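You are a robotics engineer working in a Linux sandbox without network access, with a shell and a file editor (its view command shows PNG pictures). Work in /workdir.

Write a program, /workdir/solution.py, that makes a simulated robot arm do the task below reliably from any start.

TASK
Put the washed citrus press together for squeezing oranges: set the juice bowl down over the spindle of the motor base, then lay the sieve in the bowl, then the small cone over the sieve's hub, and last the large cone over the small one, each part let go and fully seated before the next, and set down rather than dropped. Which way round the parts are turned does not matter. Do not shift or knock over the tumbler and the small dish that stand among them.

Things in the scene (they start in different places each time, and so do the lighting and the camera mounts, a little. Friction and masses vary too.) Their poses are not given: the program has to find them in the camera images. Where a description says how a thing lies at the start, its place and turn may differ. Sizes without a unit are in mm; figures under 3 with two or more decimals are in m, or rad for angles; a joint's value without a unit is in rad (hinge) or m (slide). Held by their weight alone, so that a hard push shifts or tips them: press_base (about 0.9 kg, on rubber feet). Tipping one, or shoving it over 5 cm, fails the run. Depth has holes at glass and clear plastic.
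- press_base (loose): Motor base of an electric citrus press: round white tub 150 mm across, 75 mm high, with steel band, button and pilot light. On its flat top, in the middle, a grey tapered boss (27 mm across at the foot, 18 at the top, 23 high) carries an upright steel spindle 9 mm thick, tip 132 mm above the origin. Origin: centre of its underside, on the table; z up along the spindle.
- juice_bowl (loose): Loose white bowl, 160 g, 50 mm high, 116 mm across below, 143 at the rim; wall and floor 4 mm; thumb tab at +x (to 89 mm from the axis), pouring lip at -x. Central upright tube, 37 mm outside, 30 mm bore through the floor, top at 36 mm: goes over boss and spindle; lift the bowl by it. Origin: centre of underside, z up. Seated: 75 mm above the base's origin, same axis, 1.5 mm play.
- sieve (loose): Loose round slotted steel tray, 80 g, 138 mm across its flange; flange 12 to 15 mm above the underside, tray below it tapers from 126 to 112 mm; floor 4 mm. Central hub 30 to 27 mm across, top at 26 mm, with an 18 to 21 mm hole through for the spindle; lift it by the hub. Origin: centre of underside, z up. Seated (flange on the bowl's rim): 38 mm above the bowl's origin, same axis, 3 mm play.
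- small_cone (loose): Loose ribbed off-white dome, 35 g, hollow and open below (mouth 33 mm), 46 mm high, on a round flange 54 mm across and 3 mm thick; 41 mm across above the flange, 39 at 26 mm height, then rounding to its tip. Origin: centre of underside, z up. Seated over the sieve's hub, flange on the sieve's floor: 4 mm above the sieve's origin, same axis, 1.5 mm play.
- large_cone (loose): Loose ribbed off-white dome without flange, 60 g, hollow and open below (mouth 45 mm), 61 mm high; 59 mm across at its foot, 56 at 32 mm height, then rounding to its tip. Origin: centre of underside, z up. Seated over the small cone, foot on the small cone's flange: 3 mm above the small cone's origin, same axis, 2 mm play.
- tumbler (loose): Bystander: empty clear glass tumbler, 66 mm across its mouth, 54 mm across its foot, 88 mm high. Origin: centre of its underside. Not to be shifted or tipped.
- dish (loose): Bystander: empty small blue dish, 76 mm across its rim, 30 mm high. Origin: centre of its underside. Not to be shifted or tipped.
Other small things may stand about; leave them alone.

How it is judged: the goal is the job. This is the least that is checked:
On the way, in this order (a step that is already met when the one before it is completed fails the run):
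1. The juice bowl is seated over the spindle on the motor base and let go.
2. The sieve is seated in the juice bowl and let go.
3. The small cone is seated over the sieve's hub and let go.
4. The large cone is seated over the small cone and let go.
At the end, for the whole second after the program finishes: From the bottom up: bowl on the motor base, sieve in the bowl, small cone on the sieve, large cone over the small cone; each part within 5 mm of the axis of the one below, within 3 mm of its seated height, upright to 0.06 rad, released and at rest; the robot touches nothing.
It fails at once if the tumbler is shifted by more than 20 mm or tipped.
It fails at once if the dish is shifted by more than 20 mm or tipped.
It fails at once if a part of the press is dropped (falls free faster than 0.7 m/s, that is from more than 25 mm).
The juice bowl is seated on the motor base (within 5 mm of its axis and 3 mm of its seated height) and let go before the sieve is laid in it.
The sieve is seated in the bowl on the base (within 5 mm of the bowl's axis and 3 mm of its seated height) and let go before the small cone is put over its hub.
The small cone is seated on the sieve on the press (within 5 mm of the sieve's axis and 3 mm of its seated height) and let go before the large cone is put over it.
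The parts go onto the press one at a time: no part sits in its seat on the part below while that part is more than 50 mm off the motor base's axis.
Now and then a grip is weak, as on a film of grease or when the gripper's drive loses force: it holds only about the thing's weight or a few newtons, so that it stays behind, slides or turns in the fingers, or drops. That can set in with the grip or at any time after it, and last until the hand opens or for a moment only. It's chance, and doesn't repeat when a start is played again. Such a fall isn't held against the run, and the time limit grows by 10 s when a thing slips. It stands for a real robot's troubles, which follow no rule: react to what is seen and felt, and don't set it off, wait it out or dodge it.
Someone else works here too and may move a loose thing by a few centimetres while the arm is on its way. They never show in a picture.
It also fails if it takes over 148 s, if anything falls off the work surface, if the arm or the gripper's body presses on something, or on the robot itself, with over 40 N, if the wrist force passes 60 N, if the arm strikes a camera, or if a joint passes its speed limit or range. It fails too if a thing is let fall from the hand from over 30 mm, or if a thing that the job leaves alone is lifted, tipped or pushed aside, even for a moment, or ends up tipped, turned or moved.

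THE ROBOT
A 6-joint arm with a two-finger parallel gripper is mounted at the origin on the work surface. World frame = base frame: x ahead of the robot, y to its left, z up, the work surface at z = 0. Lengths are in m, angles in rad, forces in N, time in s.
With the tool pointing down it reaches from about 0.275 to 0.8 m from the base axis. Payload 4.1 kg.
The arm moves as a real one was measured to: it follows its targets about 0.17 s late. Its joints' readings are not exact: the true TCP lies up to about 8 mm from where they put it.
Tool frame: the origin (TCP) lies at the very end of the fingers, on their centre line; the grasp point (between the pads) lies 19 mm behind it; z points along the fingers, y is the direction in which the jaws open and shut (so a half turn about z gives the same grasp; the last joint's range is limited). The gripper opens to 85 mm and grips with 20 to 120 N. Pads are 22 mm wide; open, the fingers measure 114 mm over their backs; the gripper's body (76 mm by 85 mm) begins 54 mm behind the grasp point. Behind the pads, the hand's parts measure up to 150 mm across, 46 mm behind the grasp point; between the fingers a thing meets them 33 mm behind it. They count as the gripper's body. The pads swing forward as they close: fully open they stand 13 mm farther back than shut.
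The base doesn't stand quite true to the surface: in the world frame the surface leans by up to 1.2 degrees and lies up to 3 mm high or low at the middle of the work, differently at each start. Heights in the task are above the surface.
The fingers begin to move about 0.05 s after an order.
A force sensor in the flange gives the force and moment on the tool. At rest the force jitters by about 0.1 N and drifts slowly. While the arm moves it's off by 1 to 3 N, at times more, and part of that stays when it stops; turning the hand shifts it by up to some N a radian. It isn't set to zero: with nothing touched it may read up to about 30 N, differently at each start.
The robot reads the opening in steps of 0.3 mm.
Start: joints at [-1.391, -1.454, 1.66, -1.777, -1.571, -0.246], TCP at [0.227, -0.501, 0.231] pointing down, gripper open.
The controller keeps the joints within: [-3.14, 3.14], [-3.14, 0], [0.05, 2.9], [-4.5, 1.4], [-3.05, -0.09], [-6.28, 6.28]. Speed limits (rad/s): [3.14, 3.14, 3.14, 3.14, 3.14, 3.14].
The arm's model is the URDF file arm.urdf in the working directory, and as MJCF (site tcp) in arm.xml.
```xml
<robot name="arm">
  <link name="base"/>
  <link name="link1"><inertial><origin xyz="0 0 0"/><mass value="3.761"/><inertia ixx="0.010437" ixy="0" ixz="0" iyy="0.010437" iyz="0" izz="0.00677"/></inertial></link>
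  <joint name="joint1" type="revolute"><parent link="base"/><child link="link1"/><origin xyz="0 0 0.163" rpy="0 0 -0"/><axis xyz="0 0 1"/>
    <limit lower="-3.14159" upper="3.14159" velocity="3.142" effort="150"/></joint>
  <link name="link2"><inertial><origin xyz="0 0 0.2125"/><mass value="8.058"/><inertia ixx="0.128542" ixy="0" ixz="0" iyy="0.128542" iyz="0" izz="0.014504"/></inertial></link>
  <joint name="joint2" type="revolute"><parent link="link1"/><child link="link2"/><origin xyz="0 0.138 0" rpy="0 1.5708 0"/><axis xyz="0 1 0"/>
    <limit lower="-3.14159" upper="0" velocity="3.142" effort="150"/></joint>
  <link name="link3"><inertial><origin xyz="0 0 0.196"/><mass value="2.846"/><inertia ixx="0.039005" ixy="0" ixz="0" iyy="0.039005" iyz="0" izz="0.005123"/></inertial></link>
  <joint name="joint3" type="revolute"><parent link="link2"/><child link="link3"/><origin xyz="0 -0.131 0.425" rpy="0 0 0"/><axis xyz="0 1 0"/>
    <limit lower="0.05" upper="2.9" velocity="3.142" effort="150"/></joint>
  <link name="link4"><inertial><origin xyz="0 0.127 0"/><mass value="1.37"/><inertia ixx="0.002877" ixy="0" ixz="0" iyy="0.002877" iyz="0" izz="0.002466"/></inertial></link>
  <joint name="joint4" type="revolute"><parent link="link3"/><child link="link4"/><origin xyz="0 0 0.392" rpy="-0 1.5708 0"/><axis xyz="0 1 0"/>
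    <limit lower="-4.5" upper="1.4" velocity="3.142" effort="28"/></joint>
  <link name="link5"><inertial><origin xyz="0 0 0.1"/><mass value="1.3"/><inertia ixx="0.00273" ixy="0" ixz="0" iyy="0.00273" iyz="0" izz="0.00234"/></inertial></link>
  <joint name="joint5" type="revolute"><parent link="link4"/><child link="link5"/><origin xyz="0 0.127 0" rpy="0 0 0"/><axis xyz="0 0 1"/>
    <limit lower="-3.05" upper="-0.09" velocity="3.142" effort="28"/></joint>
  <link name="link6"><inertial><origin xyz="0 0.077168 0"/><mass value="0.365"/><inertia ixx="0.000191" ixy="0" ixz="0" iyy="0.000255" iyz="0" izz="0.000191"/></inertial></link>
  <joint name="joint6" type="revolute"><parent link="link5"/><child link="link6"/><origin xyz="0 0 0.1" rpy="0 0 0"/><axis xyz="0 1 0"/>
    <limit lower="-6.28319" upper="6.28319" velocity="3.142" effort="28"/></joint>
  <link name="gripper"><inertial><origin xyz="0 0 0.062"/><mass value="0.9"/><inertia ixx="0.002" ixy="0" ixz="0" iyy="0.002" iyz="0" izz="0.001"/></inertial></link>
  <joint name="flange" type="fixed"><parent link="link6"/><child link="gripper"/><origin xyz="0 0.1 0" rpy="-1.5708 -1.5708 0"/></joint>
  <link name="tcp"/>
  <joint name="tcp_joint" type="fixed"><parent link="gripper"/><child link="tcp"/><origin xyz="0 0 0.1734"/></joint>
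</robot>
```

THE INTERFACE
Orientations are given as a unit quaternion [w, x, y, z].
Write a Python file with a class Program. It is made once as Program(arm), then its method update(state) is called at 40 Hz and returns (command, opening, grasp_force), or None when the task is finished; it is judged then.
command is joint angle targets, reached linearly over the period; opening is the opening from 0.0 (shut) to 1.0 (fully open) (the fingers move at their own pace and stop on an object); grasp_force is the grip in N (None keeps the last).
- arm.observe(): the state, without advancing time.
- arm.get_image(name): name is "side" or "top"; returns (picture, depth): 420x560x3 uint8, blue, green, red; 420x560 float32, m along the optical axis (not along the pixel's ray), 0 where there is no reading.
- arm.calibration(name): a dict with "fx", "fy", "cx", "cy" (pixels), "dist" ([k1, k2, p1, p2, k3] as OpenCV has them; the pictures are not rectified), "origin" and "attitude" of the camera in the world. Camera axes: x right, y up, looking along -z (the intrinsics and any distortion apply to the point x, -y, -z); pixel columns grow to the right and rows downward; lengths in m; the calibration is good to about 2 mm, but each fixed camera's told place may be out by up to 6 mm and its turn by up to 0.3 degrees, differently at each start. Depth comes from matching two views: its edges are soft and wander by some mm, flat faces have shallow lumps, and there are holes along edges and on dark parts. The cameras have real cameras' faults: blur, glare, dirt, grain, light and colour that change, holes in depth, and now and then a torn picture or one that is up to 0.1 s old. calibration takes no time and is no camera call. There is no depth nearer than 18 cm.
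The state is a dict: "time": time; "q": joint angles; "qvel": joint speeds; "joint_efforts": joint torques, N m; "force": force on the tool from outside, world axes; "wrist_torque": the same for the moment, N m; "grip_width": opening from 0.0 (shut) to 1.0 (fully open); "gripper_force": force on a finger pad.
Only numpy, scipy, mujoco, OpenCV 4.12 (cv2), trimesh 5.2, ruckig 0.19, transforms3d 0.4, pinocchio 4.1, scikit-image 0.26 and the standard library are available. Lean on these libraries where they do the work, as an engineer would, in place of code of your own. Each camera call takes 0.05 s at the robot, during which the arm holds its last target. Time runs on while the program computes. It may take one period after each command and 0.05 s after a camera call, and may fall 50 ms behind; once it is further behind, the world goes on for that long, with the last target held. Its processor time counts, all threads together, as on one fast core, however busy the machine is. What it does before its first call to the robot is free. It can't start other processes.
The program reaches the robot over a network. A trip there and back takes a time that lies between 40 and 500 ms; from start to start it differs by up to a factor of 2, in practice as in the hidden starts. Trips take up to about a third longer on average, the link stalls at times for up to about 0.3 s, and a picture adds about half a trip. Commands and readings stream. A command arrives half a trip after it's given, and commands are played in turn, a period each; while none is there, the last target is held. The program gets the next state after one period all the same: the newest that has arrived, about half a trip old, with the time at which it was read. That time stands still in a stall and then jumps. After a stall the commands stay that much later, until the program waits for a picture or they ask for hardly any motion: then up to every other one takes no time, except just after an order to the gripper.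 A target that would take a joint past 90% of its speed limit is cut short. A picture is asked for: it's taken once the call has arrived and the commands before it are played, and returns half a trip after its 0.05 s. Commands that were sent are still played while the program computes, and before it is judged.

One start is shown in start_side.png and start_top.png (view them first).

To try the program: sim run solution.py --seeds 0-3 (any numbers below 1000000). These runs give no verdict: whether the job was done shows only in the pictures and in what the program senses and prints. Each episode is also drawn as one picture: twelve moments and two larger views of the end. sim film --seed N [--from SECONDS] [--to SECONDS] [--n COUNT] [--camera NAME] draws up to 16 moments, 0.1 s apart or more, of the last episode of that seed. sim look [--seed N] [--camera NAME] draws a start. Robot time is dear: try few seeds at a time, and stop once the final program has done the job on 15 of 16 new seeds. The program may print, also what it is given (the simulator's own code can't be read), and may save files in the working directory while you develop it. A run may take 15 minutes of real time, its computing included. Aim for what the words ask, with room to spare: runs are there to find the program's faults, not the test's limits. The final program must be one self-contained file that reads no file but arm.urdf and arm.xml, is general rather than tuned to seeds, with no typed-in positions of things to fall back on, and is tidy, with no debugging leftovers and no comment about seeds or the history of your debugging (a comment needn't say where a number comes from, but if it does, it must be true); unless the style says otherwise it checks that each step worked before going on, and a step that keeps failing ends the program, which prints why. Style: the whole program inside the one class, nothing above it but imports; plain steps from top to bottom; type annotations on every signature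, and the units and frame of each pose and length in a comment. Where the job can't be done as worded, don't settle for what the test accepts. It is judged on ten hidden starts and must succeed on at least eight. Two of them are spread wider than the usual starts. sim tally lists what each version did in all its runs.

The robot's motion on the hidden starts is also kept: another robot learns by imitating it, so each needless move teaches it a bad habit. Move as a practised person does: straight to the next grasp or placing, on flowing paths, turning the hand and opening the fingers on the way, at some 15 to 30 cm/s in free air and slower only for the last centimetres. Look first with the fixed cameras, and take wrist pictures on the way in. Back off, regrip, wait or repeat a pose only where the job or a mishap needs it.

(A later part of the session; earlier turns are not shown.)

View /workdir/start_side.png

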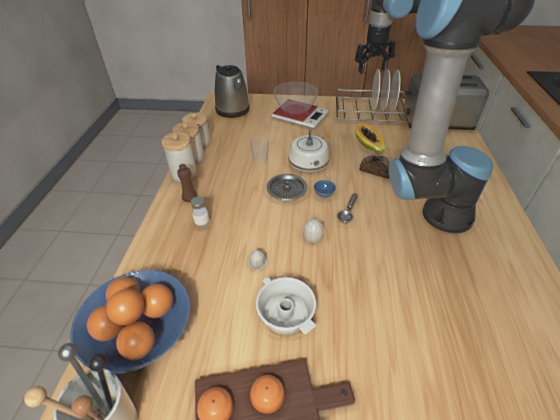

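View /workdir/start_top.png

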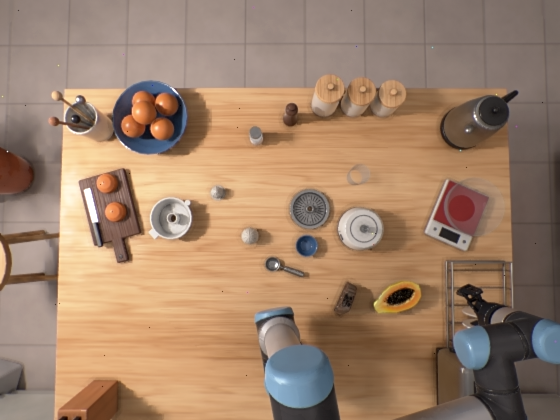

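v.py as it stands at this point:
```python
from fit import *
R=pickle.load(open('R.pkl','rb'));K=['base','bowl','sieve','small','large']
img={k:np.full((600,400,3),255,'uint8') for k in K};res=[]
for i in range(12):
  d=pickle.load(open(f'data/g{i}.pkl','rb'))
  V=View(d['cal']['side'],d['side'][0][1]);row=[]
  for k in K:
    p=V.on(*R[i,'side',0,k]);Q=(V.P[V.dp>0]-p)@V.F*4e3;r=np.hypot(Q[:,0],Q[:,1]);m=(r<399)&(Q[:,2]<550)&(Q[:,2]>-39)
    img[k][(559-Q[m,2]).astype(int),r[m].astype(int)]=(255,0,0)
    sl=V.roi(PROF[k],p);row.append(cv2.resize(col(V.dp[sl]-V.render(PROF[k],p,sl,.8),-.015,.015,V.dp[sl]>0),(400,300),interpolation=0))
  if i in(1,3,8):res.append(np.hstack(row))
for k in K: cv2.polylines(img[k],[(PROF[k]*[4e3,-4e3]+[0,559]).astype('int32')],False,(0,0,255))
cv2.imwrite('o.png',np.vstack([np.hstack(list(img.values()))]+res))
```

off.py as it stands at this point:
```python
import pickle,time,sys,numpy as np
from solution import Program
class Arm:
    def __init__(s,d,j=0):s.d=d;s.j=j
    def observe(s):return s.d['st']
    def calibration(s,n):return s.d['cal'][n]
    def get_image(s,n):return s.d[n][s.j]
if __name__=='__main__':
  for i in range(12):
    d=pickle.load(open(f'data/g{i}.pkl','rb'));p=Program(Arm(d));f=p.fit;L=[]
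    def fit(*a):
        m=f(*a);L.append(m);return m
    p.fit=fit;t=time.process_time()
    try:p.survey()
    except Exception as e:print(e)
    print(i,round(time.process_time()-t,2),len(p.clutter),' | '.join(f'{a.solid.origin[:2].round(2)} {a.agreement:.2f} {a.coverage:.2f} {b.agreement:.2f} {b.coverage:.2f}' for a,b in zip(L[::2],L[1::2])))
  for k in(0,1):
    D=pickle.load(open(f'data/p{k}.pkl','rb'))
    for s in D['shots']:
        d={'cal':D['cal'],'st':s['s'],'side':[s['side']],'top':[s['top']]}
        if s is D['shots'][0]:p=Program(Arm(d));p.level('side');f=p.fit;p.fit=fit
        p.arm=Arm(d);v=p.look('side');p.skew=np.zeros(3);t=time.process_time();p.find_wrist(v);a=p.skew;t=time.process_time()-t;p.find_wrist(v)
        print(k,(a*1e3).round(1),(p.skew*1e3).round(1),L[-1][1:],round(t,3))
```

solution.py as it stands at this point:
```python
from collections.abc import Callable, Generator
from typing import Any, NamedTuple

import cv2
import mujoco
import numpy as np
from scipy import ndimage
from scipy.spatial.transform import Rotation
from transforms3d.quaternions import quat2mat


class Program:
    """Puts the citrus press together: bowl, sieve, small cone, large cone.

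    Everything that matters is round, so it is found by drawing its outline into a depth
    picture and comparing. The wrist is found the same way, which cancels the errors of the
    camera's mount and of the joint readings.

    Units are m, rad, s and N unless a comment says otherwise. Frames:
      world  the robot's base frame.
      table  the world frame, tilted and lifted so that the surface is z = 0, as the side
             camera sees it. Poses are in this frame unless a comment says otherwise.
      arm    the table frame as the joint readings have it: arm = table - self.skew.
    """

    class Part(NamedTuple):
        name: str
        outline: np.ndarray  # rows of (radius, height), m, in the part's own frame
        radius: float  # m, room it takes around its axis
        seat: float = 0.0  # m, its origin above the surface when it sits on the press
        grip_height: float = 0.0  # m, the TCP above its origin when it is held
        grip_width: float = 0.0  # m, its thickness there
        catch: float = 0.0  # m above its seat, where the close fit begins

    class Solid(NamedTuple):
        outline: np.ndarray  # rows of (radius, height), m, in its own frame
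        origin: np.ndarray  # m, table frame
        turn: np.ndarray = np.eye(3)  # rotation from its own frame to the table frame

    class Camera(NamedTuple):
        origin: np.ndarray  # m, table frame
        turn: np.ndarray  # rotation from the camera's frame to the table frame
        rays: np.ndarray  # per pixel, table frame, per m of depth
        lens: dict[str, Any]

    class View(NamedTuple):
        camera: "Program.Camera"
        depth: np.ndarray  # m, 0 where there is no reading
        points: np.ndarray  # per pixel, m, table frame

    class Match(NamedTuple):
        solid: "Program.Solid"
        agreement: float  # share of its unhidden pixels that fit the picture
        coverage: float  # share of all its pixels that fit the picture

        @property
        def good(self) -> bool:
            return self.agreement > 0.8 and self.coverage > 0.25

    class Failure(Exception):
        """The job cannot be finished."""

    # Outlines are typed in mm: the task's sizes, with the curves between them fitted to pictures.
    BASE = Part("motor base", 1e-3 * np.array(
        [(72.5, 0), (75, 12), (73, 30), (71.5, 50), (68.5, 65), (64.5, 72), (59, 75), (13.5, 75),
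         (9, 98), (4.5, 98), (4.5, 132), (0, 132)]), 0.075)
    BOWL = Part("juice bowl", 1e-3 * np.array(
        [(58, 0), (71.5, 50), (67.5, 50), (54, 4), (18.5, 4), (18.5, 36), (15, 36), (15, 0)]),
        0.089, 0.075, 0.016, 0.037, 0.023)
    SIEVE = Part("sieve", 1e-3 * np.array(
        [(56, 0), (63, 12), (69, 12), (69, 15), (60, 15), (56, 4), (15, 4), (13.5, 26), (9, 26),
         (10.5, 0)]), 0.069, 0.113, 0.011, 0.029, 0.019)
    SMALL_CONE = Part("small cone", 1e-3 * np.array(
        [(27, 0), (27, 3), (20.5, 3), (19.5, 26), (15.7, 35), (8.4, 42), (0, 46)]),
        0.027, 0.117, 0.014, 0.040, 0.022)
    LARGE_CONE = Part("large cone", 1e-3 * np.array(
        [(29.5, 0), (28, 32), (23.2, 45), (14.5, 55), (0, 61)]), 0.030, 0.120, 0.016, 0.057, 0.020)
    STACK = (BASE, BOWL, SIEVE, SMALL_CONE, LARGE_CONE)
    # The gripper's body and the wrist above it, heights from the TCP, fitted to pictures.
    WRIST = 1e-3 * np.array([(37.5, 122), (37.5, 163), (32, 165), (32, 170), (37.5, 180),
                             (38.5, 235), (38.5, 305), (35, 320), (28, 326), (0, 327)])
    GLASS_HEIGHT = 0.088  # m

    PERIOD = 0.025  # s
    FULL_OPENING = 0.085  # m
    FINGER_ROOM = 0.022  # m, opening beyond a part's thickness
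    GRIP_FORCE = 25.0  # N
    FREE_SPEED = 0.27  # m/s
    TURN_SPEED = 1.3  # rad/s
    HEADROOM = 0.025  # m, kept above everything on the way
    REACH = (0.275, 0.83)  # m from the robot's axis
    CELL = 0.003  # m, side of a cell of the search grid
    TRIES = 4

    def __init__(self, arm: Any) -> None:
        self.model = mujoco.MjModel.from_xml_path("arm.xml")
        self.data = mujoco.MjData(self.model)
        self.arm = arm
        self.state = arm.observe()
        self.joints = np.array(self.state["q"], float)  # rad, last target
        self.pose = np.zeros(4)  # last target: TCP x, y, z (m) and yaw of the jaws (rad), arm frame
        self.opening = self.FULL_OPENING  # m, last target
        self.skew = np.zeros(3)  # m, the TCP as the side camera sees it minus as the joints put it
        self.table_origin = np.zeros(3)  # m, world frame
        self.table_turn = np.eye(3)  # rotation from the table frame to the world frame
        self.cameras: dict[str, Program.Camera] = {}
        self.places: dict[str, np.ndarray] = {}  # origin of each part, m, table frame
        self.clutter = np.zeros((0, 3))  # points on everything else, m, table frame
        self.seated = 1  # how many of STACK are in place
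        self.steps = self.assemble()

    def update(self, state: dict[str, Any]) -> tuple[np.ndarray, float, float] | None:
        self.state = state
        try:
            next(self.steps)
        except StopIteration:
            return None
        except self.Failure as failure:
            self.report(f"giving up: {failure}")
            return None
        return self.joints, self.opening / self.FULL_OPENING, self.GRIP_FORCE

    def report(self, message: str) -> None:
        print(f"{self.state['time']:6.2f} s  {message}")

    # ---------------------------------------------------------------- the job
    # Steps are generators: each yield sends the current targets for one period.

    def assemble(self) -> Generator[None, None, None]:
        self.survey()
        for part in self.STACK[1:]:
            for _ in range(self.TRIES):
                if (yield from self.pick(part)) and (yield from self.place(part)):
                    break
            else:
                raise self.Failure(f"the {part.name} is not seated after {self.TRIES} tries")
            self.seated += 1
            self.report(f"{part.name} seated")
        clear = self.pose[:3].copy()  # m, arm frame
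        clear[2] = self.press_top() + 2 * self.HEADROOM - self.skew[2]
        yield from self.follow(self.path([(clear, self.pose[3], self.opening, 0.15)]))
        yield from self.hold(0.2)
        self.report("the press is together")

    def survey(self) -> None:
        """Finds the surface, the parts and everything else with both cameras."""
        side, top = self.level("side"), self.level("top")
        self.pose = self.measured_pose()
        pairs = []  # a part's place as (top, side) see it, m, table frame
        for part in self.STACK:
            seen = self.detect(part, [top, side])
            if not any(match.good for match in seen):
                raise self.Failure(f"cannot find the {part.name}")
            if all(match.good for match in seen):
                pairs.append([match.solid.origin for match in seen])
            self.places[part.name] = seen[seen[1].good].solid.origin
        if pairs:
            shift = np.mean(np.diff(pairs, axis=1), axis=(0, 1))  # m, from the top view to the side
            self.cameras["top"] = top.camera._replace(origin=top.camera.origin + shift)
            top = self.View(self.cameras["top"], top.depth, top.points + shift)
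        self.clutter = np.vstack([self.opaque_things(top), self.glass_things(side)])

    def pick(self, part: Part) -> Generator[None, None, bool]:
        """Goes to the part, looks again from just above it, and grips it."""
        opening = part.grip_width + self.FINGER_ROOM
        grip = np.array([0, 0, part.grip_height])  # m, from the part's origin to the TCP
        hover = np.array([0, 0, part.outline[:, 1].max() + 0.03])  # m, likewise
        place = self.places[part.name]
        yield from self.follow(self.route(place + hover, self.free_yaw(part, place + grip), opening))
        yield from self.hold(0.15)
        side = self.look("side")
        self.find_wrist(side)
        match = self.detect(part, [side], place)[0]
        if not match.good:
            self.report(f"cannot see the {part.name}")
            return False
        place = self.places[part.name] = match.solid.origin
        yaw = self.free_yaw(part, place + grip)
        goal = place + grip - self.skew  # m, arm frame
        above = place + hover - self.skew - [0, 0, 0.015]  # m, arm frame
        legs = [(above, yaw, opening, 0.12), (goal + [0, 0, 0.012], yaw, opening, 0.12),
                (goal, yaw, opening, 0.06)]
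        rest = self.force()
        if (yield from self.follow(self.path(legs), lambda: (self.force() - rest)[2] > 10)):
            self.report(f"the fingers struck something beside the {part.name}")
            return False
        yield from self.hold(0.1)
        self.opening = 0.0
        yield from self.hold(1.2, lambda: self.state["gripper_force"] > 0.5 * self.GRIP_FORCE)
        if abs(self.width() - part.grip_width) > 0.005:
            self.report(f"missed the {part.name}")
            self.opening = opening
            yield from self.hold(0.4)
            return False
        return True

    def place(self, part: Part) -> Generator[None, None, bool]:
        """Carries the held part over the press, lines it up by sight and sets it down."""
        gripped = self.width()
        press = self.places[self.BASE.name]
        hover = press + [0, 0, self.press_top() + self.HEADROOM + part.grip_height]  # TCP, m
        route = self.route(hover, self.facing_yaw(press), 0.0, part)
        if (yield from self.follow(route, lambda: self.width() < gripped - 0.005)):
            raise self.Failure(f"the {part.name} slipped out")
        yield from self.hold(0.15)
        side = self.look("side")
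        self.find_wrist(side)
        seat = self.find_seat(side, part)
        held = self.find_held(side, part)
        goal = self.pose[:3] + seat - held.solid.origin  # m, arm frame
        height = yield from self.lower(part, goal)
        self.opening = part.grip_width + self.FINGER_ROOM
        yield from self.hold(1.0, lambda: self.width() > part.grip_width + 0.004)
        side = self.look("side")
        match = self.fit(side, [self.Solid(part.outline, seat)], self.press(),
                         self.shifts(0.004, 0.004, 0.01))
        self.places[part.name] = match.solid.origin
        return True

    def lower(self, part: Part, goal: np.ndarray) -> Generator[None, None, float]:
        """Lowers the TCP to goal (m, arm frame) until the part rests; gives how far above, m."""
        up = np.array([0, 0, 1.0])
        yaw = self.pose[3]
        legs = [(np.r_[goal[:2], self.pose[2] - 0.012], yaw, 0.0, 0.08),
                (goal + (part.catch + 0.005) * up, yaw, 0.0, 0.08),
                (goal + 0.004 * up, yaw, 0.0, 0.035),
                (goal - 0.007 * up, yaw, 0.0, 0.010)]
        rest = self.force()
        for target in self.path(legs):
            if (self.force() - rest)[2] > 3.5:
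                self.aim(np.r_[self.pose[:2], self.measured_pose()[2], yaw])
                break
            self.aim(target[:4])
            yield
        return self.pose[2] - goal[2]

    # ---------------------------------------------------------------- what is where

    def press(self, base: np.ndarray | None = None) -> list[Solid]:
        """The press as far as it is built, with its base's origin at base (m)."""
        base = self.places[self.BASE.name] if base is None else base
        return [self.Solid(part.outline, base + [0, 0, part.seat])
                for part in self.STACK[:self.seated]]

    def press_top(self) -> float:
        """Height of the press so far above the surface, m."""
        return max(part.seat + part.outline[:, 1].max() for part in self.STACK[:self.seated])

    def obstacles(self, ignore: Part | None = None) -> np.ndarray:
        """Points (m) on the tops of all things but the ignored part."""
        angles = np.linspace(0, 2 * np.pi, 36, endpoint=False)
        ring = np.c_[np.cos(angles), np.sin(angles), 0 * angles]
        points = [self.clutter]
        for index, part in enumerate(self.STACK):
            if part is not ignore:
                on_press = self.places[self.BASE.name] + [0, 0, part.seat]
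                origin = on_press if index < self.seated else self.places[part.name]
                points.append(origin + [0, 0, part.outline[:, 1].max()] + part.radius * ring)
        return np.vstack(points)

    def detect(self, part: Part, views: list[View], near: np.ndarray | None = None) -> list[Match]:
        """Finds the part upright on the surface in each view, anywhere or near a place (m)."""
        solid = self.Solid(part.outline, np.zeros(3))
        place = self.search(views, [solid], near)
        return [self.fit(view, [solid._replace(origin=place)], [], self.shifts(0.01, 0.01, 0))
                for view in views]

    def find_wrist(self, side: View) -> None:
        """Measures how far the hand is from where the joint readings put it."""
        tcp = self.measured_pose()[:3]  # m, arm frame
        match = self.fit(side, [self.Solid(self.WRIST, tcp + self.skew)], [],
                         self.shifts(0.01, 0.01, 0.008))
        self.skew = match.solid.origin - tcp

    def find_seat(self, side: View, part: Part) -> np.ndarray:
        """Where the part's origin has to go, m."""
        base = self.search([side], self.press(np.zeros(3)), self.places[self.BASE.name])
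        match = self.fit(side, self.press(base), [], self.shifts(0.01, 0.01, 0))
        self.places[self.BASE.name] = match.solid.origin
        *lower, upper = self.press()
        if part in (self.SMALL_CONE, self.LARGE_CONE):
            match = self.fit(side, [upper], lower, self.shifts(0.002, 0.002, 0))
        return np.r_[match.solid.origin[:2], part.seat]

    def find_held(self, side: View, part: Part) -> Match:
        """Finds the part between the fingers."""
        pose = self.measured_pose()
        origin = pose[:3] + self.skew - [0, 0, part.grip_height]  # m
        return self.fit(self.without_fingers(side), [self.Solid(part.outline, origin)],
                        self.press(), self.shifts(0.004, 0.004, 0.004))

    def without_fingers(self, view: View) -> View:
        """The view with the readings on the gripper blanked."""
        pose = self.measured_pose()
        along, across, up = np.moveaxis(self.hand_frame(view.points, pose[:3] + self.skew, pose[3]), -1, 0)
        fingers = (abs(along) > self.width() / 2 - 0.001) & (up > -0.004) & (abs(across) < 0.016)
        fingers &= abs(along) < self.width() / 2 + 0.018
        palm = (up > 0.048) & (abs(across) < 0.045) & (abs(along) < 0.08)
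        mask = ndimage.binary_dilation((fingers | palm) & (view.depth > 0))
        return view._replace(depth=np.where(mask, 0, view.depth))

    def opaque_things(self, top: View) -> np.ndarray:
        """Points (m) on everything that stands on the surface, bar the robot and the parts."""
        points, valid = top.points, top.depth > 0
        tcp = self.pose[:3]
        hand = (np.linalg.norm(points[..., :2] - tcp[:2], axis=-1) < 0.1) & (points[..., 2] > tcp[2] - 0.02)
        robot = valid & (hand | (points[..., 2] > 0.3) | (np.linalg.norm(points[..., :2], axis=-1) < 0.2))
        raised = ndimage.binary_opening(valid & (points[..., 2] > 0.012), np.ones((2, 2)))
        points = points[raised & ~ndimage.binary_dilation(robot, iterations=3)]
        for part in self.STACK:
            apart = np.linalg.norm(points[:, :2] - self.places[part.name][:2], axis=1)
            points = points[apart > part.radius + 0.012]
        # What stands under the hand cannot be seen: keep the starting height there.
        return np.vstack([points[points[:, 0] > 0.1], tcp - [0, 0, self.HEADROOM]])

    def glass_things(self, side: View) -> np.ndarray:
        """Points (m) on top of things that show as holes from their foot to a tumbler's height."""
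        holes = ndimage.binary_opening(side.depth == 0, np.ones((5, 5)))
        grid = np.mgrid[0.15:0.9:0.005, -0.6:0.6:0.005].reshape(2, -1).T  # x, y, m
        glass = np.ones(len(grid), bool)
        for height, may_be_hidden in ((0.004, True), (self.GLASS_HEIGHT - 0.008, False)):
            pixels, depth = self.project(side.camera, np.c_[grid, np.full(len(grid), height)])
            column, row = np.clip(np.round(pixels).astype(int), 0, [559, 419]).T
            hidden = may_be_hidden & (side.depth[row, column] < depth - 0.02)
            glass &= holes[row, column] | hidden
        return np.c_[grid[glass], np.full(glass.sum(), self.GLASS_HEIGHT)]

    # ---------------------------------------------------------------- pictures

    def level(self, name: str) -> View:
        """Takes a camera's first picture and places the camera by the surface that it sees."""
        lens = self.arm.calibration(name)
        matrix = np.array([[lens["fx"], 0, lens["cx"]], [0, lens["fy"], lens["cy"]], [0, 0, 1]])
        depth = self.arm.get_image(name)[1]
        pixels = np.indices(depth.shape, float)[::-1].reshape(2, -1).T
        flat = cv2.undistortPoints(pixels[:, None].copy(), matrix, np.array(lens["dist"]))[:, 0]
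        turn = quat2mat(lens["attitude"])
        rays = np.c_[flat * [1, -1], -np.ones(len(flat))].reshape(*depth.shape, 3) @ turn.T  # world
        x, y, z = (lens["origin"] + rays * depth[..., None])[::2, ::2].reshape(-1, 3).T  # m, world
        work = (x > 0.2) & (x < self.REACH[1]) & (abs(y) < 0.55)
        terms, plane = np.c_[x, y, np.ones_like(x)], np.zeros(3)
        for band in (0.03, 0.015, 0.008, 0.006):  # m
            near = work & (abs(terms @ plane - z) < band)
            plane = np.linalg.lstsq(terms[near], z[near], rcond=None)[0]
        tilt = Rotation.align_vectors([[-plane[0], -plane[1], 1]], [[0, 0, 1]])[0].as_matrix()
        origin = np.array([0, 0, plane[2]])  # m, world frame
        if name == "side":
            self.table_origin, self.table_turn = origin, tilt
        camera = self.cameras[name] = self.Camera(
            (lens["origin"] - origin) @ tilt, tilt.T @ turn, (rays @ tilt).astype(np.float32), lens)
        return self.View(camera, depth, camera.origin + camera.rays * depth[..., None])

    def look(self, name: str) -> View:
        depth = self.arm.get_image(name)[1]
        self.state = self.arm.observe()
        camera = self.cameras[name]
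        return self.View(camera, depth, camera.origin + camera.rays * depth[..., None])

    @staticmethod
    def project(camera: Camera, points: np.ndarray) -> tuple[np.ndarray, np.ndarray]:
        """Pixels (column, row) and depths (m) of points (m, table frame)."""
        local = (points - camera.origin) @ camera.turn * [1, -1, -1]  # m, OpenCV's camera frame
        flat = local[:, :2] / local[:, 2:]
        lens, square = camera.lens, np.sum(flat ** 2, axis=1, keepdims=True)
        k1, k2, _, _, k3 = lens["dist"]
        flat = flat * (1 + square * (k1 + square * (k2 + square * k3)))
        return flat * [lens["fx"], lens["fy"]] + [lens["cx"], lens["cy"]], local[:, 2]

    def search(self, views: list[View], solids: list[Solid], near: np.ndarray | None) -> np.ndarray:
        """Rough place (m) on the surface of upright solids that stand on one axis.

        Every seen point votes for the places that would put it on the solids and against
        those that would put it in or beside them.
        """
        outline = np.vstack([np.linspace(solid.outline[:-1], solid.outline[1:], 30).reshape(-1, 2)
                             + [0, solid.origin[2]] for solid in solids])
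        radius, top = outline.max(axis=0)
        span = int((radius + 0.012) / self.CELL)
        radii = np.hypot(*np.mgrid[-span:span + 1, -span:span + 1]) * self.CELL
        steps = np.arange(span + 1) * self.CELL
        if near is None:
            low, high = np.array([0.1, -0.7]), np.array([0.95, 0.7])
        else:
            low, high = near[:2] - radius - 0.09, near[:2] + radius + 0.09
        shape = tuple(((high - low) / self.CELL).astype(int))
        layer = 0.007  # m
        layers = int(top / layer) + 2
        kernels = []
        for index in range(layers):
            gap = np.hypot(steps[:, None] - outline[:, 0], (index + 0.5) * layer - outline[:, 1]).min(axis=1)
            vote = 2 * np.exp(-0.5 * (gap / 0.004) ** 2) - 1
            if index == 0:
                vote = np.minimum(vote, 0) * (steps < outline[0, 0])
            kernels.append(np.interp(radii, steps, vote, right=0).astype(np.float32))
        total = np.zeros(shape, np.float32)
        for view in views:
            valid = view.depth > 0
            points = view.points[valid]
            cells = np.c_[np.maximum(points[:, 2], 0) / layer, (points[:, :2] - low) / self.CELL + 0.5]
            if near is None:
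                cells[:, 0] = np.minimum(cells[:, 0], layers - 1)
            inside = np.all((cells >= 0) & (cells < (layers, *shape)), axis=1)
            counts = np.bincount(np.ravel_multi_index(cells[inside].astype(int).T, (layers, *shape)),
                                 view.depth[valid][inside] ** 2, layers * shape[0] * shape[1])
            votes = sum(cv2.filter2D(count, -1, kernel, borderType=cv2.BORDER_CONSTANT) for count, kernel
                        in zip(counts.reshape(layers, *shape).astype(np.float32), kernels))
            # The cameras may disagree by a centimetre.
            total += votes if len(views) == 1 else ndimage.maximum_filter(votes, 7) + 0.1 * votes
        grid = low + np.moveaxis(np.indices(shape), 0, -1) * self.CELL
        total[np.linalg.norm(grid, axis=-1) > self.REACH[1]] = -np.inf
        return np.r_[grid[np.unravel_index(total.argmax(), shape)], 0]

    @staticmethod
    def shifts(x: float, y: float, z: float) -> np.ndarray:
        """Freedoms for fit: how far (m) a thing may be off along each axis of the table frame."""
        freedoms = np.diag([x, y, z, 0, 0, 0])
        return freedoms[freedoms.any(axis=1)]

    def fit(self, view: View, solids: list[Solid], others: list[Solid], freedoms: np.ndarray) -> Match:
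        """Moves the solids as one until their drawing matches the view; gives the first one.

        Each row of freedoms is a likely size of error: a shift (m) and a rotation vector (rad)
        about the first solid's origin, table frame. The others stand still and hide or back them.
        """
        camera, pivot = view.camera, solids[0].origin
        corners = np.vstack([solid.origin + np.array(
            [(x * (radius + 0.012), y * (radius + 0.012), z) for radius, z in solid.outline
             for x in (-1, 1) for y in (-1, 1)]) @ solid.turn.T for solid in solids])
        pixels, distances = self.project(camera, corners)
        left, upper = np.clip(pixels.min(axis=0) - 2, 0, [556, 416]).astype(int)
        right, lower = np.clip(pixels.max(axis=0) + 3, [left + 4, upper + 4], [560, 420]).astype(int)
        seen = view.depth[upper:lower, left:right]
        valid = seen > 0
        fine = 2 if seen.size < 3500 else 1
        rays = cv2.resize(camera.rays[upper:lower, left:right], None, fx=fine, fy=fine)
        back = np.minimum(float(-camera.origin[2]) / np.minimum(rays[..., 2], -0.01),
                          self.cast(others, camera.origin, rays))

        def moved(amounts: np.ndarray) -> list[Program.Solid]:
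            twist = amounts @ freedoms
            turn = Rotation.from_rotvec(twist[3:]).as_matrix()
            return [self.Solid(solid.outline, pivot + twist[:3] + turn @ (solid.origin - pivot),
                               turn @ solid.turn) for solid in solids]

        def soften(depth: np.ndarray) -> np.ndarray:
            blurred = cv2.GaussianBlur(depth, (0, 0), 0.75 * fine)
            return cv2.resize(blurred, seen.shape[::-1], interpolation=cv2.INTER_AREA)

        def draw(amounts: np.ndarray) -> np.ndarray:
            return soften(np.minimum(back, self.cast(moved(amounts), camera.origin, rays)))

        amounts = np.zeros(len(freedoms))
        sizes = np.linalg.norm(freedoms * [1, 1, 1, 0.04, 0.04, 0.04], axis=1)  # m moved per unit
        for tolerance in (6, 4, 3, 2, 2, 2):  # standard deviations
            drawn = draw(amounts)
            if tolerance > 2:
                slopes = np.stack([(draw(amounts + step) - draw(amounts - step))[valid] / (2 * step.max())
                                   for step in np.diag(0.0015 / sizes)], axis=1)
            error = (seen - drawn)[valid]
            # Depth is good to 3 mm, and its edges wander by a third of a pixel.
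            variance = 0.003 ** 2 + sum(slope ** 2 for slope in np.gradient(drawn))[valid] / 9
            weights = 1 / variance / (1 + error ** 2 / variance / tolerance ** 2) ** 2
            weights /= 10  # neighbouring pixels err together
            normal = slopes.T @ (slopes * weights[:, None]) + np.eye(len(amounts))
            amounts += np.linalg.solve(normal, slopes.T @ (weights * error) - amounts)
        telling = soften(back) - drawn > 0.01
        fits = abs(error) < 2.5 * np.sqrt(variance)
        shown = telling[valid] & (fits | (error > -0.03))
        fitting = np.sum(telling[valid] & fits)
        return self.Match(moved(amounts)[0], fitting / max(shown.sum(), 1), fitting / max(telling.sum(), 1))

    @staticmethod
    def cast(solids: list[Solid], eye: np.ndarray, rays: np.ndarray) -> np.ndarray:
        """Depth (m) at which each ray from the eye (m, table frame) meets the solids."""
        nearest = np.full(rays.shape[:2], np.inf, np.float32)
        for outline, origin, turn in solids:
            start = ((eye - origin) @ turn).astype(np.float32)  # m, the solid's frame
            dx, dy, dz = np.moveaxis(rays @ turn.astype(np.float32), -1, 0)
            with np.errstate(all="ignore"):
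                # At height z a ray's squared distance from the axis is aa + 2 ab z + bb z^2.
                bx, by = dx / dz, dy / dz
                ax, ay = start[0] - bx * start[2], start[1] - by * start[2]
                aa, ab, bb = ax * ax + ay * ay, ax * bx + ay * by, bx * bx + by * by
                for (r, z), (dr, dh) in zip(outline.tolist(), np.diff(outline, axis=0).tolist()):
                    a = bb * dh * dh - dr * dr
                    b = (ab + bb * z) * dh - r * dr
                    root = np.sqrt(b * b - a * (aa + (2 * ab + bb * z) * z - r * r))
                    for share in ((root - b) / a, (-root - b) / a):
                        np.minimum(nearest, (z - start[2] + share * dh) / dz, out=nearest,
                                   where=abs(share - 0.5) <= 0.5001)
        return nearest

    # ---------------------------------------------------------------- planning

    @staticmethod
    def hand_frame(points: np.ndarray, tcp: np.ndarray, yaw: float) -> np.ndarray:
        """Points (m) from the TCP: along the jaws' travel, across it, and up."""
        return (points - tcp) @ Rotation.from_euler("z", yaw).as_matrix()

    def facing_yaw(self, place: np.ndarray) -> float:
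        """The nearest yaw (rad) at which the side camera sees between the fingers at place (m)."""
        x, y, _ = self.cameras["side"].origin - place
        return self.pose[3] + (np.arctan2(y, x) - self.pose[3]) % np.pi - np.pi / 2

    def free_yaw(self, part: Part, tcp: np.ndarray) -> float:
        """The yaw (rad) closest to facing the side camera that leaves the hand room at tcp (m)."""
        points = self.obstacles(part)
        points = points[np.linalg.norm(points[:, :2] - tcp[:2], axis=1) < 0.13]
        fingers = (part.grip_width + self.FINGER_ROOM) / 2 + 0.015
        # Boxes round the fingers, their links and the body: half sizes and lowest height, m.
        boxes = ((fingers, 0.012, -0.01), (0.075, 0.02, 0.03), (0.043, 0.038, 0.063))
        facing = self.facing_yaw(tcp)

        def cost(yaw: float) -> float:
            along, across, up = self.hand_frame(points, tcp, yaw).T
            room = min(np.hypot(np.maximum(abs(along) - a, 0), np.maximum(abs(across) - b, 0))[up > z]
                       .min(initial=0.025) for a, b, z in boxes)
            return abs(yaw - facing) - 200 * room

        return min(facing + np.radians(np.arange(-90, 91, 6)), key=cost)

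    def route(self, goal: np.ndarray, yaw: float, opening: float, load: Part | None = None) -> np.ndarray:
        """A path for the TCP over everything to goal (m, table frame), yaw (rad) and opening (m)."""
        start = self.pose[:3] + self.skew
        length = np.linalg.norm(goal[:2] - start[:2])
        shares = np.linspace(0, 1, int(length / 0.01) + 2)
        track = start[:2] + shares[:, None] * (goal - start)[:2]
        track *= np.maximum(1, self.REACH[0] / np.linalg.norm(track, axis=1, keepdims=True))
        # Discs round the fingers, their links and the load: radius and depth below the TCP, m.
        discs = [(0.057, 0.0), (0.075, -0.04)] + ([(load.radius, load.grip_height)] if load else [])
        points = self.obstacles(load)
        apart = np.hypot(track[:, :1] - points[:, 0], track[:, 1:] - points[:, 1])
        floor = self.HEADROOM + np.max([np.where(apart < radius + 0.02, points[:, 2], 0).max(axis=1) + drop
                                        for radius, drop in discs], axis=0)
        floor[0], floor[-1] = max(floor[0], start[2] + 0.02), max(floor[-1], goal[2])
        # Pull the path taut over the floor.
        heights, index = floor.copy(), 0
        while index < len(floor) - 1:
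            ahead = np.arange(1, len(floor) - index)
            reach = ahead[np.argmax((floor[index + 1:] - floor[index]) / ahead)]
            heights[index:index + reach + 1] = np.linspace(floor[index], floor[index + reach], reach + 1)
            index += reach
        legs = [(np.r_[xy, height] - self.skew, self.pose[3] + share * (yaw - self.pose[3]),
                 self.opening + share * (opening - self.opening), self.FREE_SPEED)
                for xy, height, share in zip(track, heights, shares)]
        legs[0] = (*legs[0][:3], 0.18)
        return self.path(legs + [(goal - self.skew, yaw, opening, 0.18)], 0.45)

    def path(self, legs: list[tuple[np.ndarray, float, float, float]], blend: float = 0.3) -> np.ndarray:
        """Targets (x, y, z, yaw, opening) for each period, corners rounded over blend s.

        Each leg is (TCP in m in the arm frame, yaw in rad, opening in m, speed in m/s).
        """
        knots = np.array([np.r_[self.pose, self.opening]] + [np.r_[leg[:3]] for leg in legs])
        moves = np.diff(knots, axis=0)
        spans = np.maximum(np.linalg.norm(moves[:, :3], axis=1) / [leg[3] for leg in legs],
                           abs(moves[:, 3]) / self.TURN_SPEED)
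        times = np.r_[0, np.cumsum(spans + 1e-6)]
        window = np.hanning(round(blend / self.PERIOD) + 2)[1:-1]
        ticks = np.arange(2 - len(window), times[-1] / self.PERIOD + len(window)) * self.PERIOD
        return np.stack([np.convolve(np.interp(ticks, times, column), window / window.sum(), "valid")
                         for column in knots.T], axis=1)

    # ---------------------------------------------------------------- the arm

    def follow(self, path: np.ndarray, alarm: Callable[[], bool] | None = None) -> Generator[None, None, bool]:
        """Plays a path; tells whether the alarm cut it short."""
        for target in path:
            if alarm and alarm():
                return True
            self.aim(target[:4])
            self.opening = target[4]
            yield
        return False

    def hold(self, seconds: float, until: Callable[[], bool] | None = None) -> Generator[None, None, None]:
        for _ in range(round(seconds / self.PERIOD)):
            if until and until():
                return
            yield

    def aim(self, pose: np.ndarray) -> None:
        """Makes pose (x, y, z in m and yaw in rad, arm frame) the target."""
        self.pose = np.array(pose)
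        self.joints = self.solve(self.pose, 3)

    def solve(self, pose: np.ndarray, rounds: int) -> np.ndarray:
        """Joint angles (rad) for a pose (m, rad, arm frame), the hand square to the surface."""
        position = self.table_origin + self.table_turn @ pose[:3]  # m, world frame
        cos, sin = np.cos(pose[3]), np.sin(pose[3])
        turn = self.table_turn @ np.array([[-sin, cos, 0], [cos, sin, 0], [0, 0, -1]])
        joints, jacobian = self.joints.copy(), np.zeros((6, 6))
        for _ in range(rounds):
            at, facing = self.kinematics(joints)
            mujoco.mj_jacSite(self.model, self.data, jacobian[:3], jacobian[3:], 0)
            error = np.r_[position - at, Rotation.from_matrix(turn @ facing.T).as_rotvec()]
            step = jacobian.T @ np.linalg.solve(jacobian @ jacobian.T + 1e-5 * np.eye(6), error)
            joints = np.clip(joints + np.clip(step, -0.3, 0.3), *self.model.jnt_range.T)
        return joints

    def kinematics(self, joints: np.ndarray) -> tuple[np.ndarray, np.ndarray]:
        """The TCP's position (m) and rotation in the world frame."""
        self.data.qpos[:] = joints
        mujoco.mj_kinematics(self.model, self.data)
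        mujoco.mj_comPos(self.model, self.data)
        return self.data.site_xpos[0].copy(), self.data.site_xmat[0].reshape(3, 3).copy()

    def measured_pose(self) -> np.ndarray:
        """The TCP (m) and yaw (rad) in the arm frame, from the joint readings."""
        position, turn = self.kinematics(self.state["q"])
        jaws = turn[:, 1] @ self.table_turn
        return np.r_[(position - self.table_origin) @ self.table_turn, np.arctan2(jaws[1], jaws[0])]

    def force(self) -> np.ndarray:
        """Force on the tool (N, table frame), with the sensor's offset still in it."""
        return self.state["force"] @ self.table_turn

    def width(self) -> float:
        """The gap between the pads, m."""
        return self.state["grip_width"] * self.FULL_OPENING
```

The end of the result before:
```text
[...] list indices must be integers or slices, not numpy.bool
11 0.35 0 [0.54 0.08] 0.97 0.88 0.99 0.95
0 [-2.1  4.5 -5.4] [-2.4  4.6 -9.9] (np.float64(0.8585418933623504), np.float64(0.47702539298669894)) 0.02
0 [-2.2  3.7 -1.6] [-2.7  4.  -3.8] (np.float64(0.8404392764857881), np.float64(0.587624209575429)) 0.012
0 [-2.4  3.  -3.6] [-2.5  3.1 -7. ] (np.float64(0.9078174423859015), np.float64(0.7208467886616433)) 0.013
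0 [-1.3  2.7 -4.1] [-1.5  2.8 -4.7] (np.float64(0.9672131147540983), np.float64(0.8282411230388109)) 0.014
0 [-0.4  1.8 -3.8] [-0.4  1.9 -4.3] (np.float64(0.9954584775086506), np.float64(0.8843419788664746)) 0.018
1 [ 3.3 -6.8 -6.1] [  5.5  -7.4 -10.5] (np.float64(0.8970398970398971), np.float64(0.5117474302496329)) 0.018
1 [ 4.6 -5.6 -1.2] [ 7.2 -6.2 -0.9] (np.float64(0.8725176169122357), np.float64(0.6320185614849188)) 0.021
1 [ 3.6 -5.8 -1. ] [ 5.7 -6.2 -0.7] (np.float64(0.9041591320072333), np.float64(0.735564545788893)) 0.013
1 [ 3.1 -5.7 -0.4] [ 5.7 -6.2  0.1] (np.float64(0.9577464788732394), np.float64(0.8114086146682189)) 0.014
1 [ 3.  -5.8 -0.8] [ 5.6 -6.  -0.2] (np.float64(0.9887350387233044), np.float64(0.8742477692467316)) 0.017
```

```bash
cd /workdir; python3 - <<'E'
s=open('solution.py').read()
s=s.replace("seen[seen[1].good].solid.origin","seen[1 if seen[1].good else 0].solid.origin")
old=s[s.index("        for tolerance in (6, 4"):s.index("        telling = soften")]
new='''        for tolerance in (6, 6, 4, 4, 3, 3, 2, 2, 2, 2, 2, 2):  # standard deviations
            drawn = draw(amounts)
            slopes = np.stack([(draw(amounts + step) - draw(amounts - step))[valid] / (2 * step.max())
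                               for step in np.diag(0.0015 / sizes)], axis=1)
            error = (seen - drawn)[valid]
            # Depth is good to 3 mm and its edges wander; the steepest ones tell nothing.
            steepness = np.hypot(*np.gradient(drawn))[valid]  # m per pixel
            variance = 0.003 ** 2 + (steepness / 3) ** 2
            weights = (steepness < STEEP) / variance / (1 + error ** 2 / variance / tolerance ** 2) ** 2
            weights /= 10  # neighbouring pixels err together
            normal = slopes.T @ (slopes * weights[:, None]) + np.eye(len(amounts))
            change = np.linalg.solve(normal, slopes.T @ (weights * error) - amounts)
            amounts += change
            if tolerance == 2 and np.linalg.norm(change * sizes) < 1e-4:
                break
'''
s=s.replace(old,new)
open('solution.py','w').write(s)
E
cat > ev2.py <<'E'
from off import *
import solution
for ST in(.012,.02,.035,1):
  solution.STEEP=ST;print('STEEP',ST);E=[];FS=[]
  R=pickle.load(open('R.pkl','rb'));K=['base','bowl','sieve','small','large'];rng=np.random.default_rng(0)
  for i in range(12):
    d=pickle.load(open(f'data/g{i}.pkl','rb'));p=Program(Arm(d));X=np.zeros((2,3,5,2))
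    for a,n in enumerate(('top','side')):
      p.arm.j=0;p.level(n)
      for j in range(3):
        p.arm.j=j;v=p.look(n)
        for k,part in enumerate(p.STACK):X[a,j,k]=p.fit(v,[p.Solid(part.outline,np.r_[R[i,'top',0,K[k]]+rng.normal(0,.002,2),0] if a==0 else np.r_[R[i,n,0,K[k]]+rng.normal(0,.004,2),0])],[],p.shifts(.01,.01,0)).solid.origin[:2]*1e3
    a,b=X.mean(1);A=np.zeros((5,2,3));A[:,0,0]=A[:,1,1]=1;A[:,0,2]=-a[:,1];A[:,1,2]=a[:,0];A=A.reshape(10,3);y=(b-a).ravel()
    E.append((y-A@np.linalg.lstsq(A,y,rcond=None)[0]).reshape(5,2));FS.append(X[1].var(0,ddof=1))
  print(np.mean(E,0).round(2).tolist(),np.std(E,0).round(2).tolist(),np.sqrt(np.mean(FS,0)).round(2).tolist())
  for k in(0,1):
    D=pickle.load(open(f'data/p{k}.pkl','rb'));o=''
    for s in D['shots']:
        d={'cal':D['cal'],'st':s['s'],'side':[s['side']],'top':[s['top']]}
        if s is D['shots'][0]:p=Program(Arm(d));p.level('side')
        p.arm=Arm(d);v=p.look('side');p.skew=np.zeros(3);p.find_wrist(v);a=p.skew;p.find_wrist(v)
        o+=f'{(a*1e3).round(1)}{(p.skew*1e3).round(1)} '
    print(o)
E
OMP_NUM_THREADS=1 python3 ev2.py
```

```text
STEEP 0.012
[[-0.21, 0.23], [-0.09, -0.25], [-0.01, -0.2], [0.05, 0.02], [0.26, 0.19]] [[0.63, 0.45], [0.74, 0.77], [0.64, 0.71], [0.87, 1.01], [0.81, 0.87]] [[0.49, 0.31], [0.44, 0.3], [0.43, 0.37], [0.67, 0.5], [0.5, 0.6]]
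[-1.2  4.2 -2.2][-1.2  4.2 -2.4] [-1.7  4.  -6.3][-1.8  4.1 -6.3] [-2.2  3.1 -6.9][-2.3  3.1 -6.9] [-1.4  2.6 -4.1][-1.4  2.6 -4.1] [-0.3  1.9 -4.7][-0.3  1.9 -4.7] 
[ 6.4 -7.5  0.3][ 6.5 -7.6  0.3] [ 7.4 -6.4 -0. ][ 7.5 -6.5 -0. ] [ 6.3 -6.3 -0.4][ 6.4 -6.3 -0.4] [ 7.1 -6.5  0.4][ 7.  -6.4  0.5] [ 7.  -6.1 -0.3][ 7.1 -6.1 -0.3] 
STEEP 0.02
[[-0.13, 0.15], [-0.12, -0.38], [0.05, -0.02], [-0.0, 0.06], [0.2, 0.2]] [[0.62, 0.49], [0.63, 0.77], [0.68, 0.75], [0.83, 1.07], [0.7, 0.89]] [[0.45, 0.31], [0.37, 0.31], [0.43, 0.38], [0.64, 0.49], [0.43, 0.59]]
[-1.1  4.2 -2.2][-1.2  4.2 -2.4] [-2.4  4.1 -6.3][-2.5  4.2 -6.4] [-2.3  3.1 -7.3][-2.3  3.1 -7.3] [-1.6  2.6 -4.2][-1.6  2.6 -4.2] [-0.3  1.9 -4.7][-0.3  1.9 -4.7] 
[ 6.4 -7.5  0.2][ 6.6 -7.6  0.1] [ 7.5 -6.5 -0.1][ 7.6 -6.5 -0.1] [ 6.3 -6.3 -0.5][ 6.3 -6.3 -0.5] [ 6.8 -6.4  0.4][ 6.9 -6.4  0.4] [ 7.  -6.1 -0.3][ 7.1 -6.1 -0.3] 
STEEP 0.035
[[-0.15, 0.22], [-0.08, -0.38], [0.09, 0.02], [-0.0, -0.06], [0.14, 0.21]] [[0.62, 0.43], [0.6, 0.79], [0.76, 0.76], [0.83, 1.14], [0.75, 0.84]] [[0.4, 0.31], [0.3, 0.34], [0.43, 0.37], [0.62, 0.47], [0.37, 0.54]]
[-1.3  4.2 -2.2][-1.3  4.2 -2.5] [-2.4  4.2 -6.9][-2.5  4.3 -7.1] [-2.3  3.1 -7.3][-2.3  3.1 -7.4] [-1.6  2.6 -4.3][-1.6  2.6 -4.3] [-0.3  1.9 -4.7][-0.3  1.9 -4.7] 
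[ 6.3 -7.5 -0.1][ 6.4 -7.5  0. ] [ 7.4 -6.4 -0.2][ 7.5 -6.4 -0.2] [ 6.3 -6.3 -0.5][ 6.3 -6.3 -0.5] [ 6.9 -6.4  0.4][ 6.9 -6.4  0.4] [ 7.  -6.1 -0.3][ 7.1 -6.1 -0.3] 
STEEP 1
[[-0.12, 0.22], [-0.08, -0.38], [0.1, 0.02], [-0.01, -0.07], [0.11, 0.2]] [[0.63, 0.43], [0.6, 0.77], [0.78, 0.75], [0.81, 1.15], [0.77, 0.83]] [[0.34, 0.29], [0.29, 0.37], [0.43, 0.37], [0.61, 0.46], [0.36, 0.47]]
[-2.3  4.6 -8.6][ -2.5   4.5 -17.9] [-2.6  4.  -3.9][-2.8  4.6 -7.4] [-2.5  3.2 -7.4][-2.7  3.3 -7.8] [-1.5  2.8 -4.6][-1.7  2.9 -4.8] [-0.5  1.8 -4.1][-0.5  1.9 -4.2] 
[  5.8  -7.4 -12.9][  5.9  -7.8 -23.9] [ 7.  -6.  -0.8][ 7.1 -6.  -0.8] [ 5.7 -6.1 -0.6][ 6.2 -6.2 -0.7] [ 6.3 -6.3  0.2][ 6.6 -6.3  0.2] [ 6.5 -6.  -0. ][ 6.9 -6.1 -0. ]
```

```bash
cd /workdir; sed -i 's/steepness < STEEP/steepness < 0.02/' solution.py; OMP_NUM_THREADS=1 python3 off.py | head -12
cat > wrap.txt <<'E'

import pickle, glob, time
_P=Program
class Rec:
    def __init__(s,arm): s.arm=arm; s.shots=[]
    def observe(s): return s.arm.observe()
    def calibration(s,n): return s.arm.calibration(n)
    def get_image(s,n):
        r=s.arm.get_image(n); s.shots.append((n,r,s.arm.observe())); return r
class Program(_P):
    def __init__(self,arm):
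        self.rec=Rec(arm); self.log=[]; self.fits=[]; super().__init__(self.rec)
    def fit(self,view,solids,others,fr):
        m=super().fit(view,solids,others,fr)
        nm=[p.name for p in self.STACK if p.outline is solids[0].outline] or ['wrist']
        if self.log and VERB: print(f"   {self.state['time']:.2f} fit {nm[0]}x{len(solids)} {(m.solid.origin*1e3).round(1)} d{((m.solid.origin-solids[0].origin)*1e3).round(1)} tilt {np.degrees(np.arccos(min(1,m.solid.turn[2,2]))):.1f} a{m.agreement:.2f} c{m.coverage:.2f}")
        return m
    def update(self,s):
        r=super().update(s)
        self.log.append((s,self.pose.copy(),self.measured_pose(),self.opening,self.skew.copy()))
        if r is None:
            pickle.dump({'shots':self.rec.shots,'log':self.log,'cal':{n:self.arm.calibration(n) for n in('top','side')}},open('data/r%d.pkl'%len(glob.glob('data/r*.pkl')),'wb'))
            print('saved r%d'%(len(glob.glob('data/r*.pkl'))-1))
        return r
VERB=1
E
cat solution.py wrap.txt > touch.py; cat >> touch.py <<'E'
def assemble(self):
    self.survey()
    ob=self.obstacles()
    for y0 in(-.25,.25):
        g=np.mgrid[.35:.65:.01,y0-.1:y0+.1:.01].reshape(2,-1).T
        xy=g[np.argmax(np.linalg.norm(g[:,None]-ob[:,:2],axis=2).min(1))]
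        yield from self.follow(self.route(np.r_[xy,.06],self.free_yaw(self.SMALL_CONE,np.r_[xy,0]),0.))
        yield from self.hold(.2); self.find_wrist(self.look('side'))
        yield from self.follow(self.path([(np.r_[xy,.008]-self.skew,self.pose[3],0,.08)]));yield from self.hold(.3)
        f=self.force()
        yield from self.follow(self.path([(np.r_[xy,-.01]-self.skew,self.pose[3],0,.004)]),lambda:(self.force()-f)[2]>2)
        print('touch',((self.measured_pose()[:3]+self.skew)*1e3).round(1))
        for i in range(4):
            yield from self.hold(.1); print((self.force()-f).round(1),((self.measured_pose()[:3]+self.skew)*1e3).round(2),(self.pose[2]+self.skew[2])*1e3)
        self.find_wrist(self.look('side'))
Program.assemble=assemble
E
sim run touch.py --seeds 1-2
```

```text
0 1.16 19892 [ 0.46 -0.21] 0.98 0.96 0.97 0.83 | [0.42 0.44] 0.94 0.92 0.96 0.92 | [ 0.64 -0.  ] 0.95 0.95 0.99 0.99 | [ 0.64 -0.2 ] 0.96 0.96 0.99 0.97 | [0.42 0.22] 0.98 0.97 0.99 0.98
1 1.09 19059 [0.55 0.28] 0.97 0.86 1.00 0.97 | [ 0.41 -0.29] 0.92 0.89 0.94 0.89 | [ 0.67 -0.05] 0.94 0.94 0.99 0.99 | [ 0.54 -0.2 ] 0.99 0.98 1.00 0.93 | [0.57 0.02] 0.95 0.92 0.99 0.96
2 1.06 18055 [ 0.7 -0.1] 0.97 0.96 1.00 0.95 | [0.39 0.31] 0.92 0.87 0.97 0.93 | [ 0.35 -0.34] 0.95 0.95 0.93 0.92 | [0.61 0.34] 1.00 0.99 1.00 0.96 | [ 0.5 -0.1] 0.98 0.97 0.97 0.92
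3 1.05 19132 [0.48 0.32] 0.98 0.95 0.99 0.97 | [ 0.57 -0.42] 0.94 0.91 0.96 0.89 | [ 0.56 -0.02] 0.97 0.96 0.99 0.98 | [0.38 0.2 ] 0.99 0.98 1.00 0.96 | [0.64 0.11] 0.96 0.95 1.00 0.99
4 1.08 18810 [ 0.69 -0.1 ] 0.98 0.91 0.99 0.95 | [0.45 0.38] 0.92 0.88 0.96 0.92 | [ 0.45 -0.3 ] 0.94 0.94 0.94 0.92 | [0.49 0.06] 0.94 0.93 1.00 0.97 | [0.56 0.28] 1.00 1.00 1.00 0.98
5 1.09 19386 [ 0.46 -0.27] 0.97 0.96 0.96 0.91 | [ 0.71 -0.06] 0.88 0.84 0.98 0.94 | [0.4  0.27] 0.95 0.95 1.00 0.99 | [ 0.63 -0.18] 0.98 0.98 0.98 0.95 | [ 0.54 -0.14] 0.96 0.94 1.00 0.92
6 1.06 19670 [ 0.5  -0.37] 0.99 0.98 0.96 0.90 | [0.63 0.08] 0.93 0.89 0.98 0.93 | [0.57 0.43] 0.94 0.94 0.99 0.99 | [0.53 0.27] 0.99 0.98 1.00 0.99 | [0.44 0.12] 1.00 0.98 1.00 0.98
7 1.1 19627 [ 0.44 -0.21] 0.97 0.96 0.98 0.93 | [0.57 0.26] 0.94 0.90 0.97 0.94 | [0.54 0.1 ] 0.98 0.97 0.94 0.86 | [ 0.51 -0.01] 1.00 1.00 1.00 0.97 | [ 0.59 -0.11] 1.00 0.99 0.99 0.94
8 1.05 17826 [0.66 0.03] 0.98 0.97 1.00 0.96 | [ 0.35 -0.25] 0.95 0.93 0.95 0.93 | [0.44 0.38] 0.97 0.96 1.00 1.00 | [ 0.59 -0.23] 0.98 0.98 1.00 1.00 | [0.5  0.07] 0.98 0.98 0.99 0.95
9 1.09 18841 [ 0.55 -0.28] 0.98 0.93 0.99 0.94 | [0.45 0.22] 0.92 0.84 0.97 0.93 | [ 0.68 -0.01] 0.89 0.88 0.98 0.97 | [ 0.49 -0.08] 1.00 0.64 0.99 0.97 | [0.69 0.2 ] 0.98 0.98 0.99 0.96
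10 1.11 17880 [ 0.41 -0.28] 0.97 0.95 0.97 0.91 | [0.55 0.24] 0.95 0.91 0.93 0.89 | [ 0.65 -0.06] 0.94 0.94 0.96 0.96 | [0.47 0.05] 0.96 0.95 0.99 0.98 | [ 0.49 -0.11] 0.99 0.98 1.00 0.96
11 1.12 16752 [0.54 0.08] 0.97 0.87 0.99 0.95 | [ 0.38 -0.27] 0.94 0.88 0.95 0.90 | [0.33 0.4 ] 0.97 0.81 0.97 0.96 | [0.64 0.26] 1.00 0.99 1.00 0.97 | [ 0.5  -0.12] 0.99 0.97 0.96 0.91
seed 1: ran (16.27 s, 2.16 s of it while the program computed)
  peaks (forces smoothed over 0.04 s; joint_speed as a share of its limit): {'wrist_N': 44.68, 'joint_speed': 0.26}
  printed:
       4.64 fit wristx1 [ 586.3 -351.8   56.2] d[-3.6 -1.8 -3.9] tilt 0.0 a0.89 c0.62
    touch [ 590.  -350.     4.5]
    [-2.6  2.2  7.8] [ 590.07 -350.05    4.36] 3.3500010333331036
    [-4.9  3.7 11.8] [ 590.1  -350.08    4.3 ] 3.3500010333331036
    [-5.6  4.3 12.9] [ 590.11 -350.08    4.28] 3.3500010333331036
    [-5.9  4.4 13.3] [ 590.12 -350.08    4.28] 3.3500010333331036
       7.81 fit wristx1 [ 590.5 -348.4    3.2] d[ 0.4  1.7 -1. ] tilt 0.0 a0.87 c0.63
       11.43 fit wristx1 [351.8 167.7  62.6] d[ 1.7 -2.2  2.6] tilt 0.0 a1.00 c0.83
    touch [350.  170.    3.4]
    [-9.4 -1.8 20.4] [350.14 169.99   3.28] 2.3500012555552785
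    [-15.6  -3.   33.2] [350.22 170.     3.2 ] 2.3500012555552785
    [-17.8  -3.5  37.8] [350.26 170.     3.17] 2.3500012555552785
    [-18.4  -3.8  38.8] [350.26 170.     3.16] 2.3500012555552785
       14.88 fit wristx1 [349.6 170.2   3.8] d[-0.6  0.2  0.6] tilt 0.0 a1.00 c0.86
    saved r1
seed 2: ran (14.97 s, 1.97 s of it while the program computed)
  peaks (forces smoothed over 0.04 s; joint_speed as a share of its limit): {'wrist_N': 17.91, 'joint_speed': 0.21}
  printed:
       4.40 fit wristx1 [ 555.6 -348.1   54.6] d[ 5.8  2.  -5.5] tilt 0.0 a0.88 c0.60
    touch [ 550. -350.    6.]
    [-3.9  3.4 10. ] [ 550.07 -350.02    5.89] 4.950000677777629
    [-6.1  5.5 13.8] [ 550.1  -350.03    5.85] 4.950000677777629
    [-6.6  5.7 15. ] [ 550.1  -350.03    5.83] 4.950000677777629
    [-6.4  6.2 15.3] [ 550.1  -350.03    5.82] 4.950000677777629
       7.10 fit wristx1 [ 549.6 -349.     7. ] d[-0.5  1.1  1.2] tilt 0.0 a0.88 c0.62
       10.45 fit wristx1 [640.4 167.9  58.5] d[ 0.5 -1.9 -1.5] tilt 0.0 a0.95 c0.83
    touch [640.  170.    4.2]
    [-4.1 -0.4  9. ] [640.09 170.01   4.14] 3.250001055555323
    [-6.5 -0.7 12.7] [640.11 170.02   4.1 ] 3.250001055555323
    [-7.4 -0.9 13.9] [640.14 170.02   4.09] 3.250001055555323
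    [-7.5 -1.2 14.4] [640.12 170.03   4.08] 3.250001055555323
       13.57 fit wristx1 [639.9 170.4   4.7] d[-0.2  0.4  0.6] tilt 0.0 a0.95 c0.82
    saved r0
seed 1 drawn, picture: /workdir/pics/film_16_1.png
seed 2 drawn, picture: /workdir/pics/film_16_2.png
2 run
```

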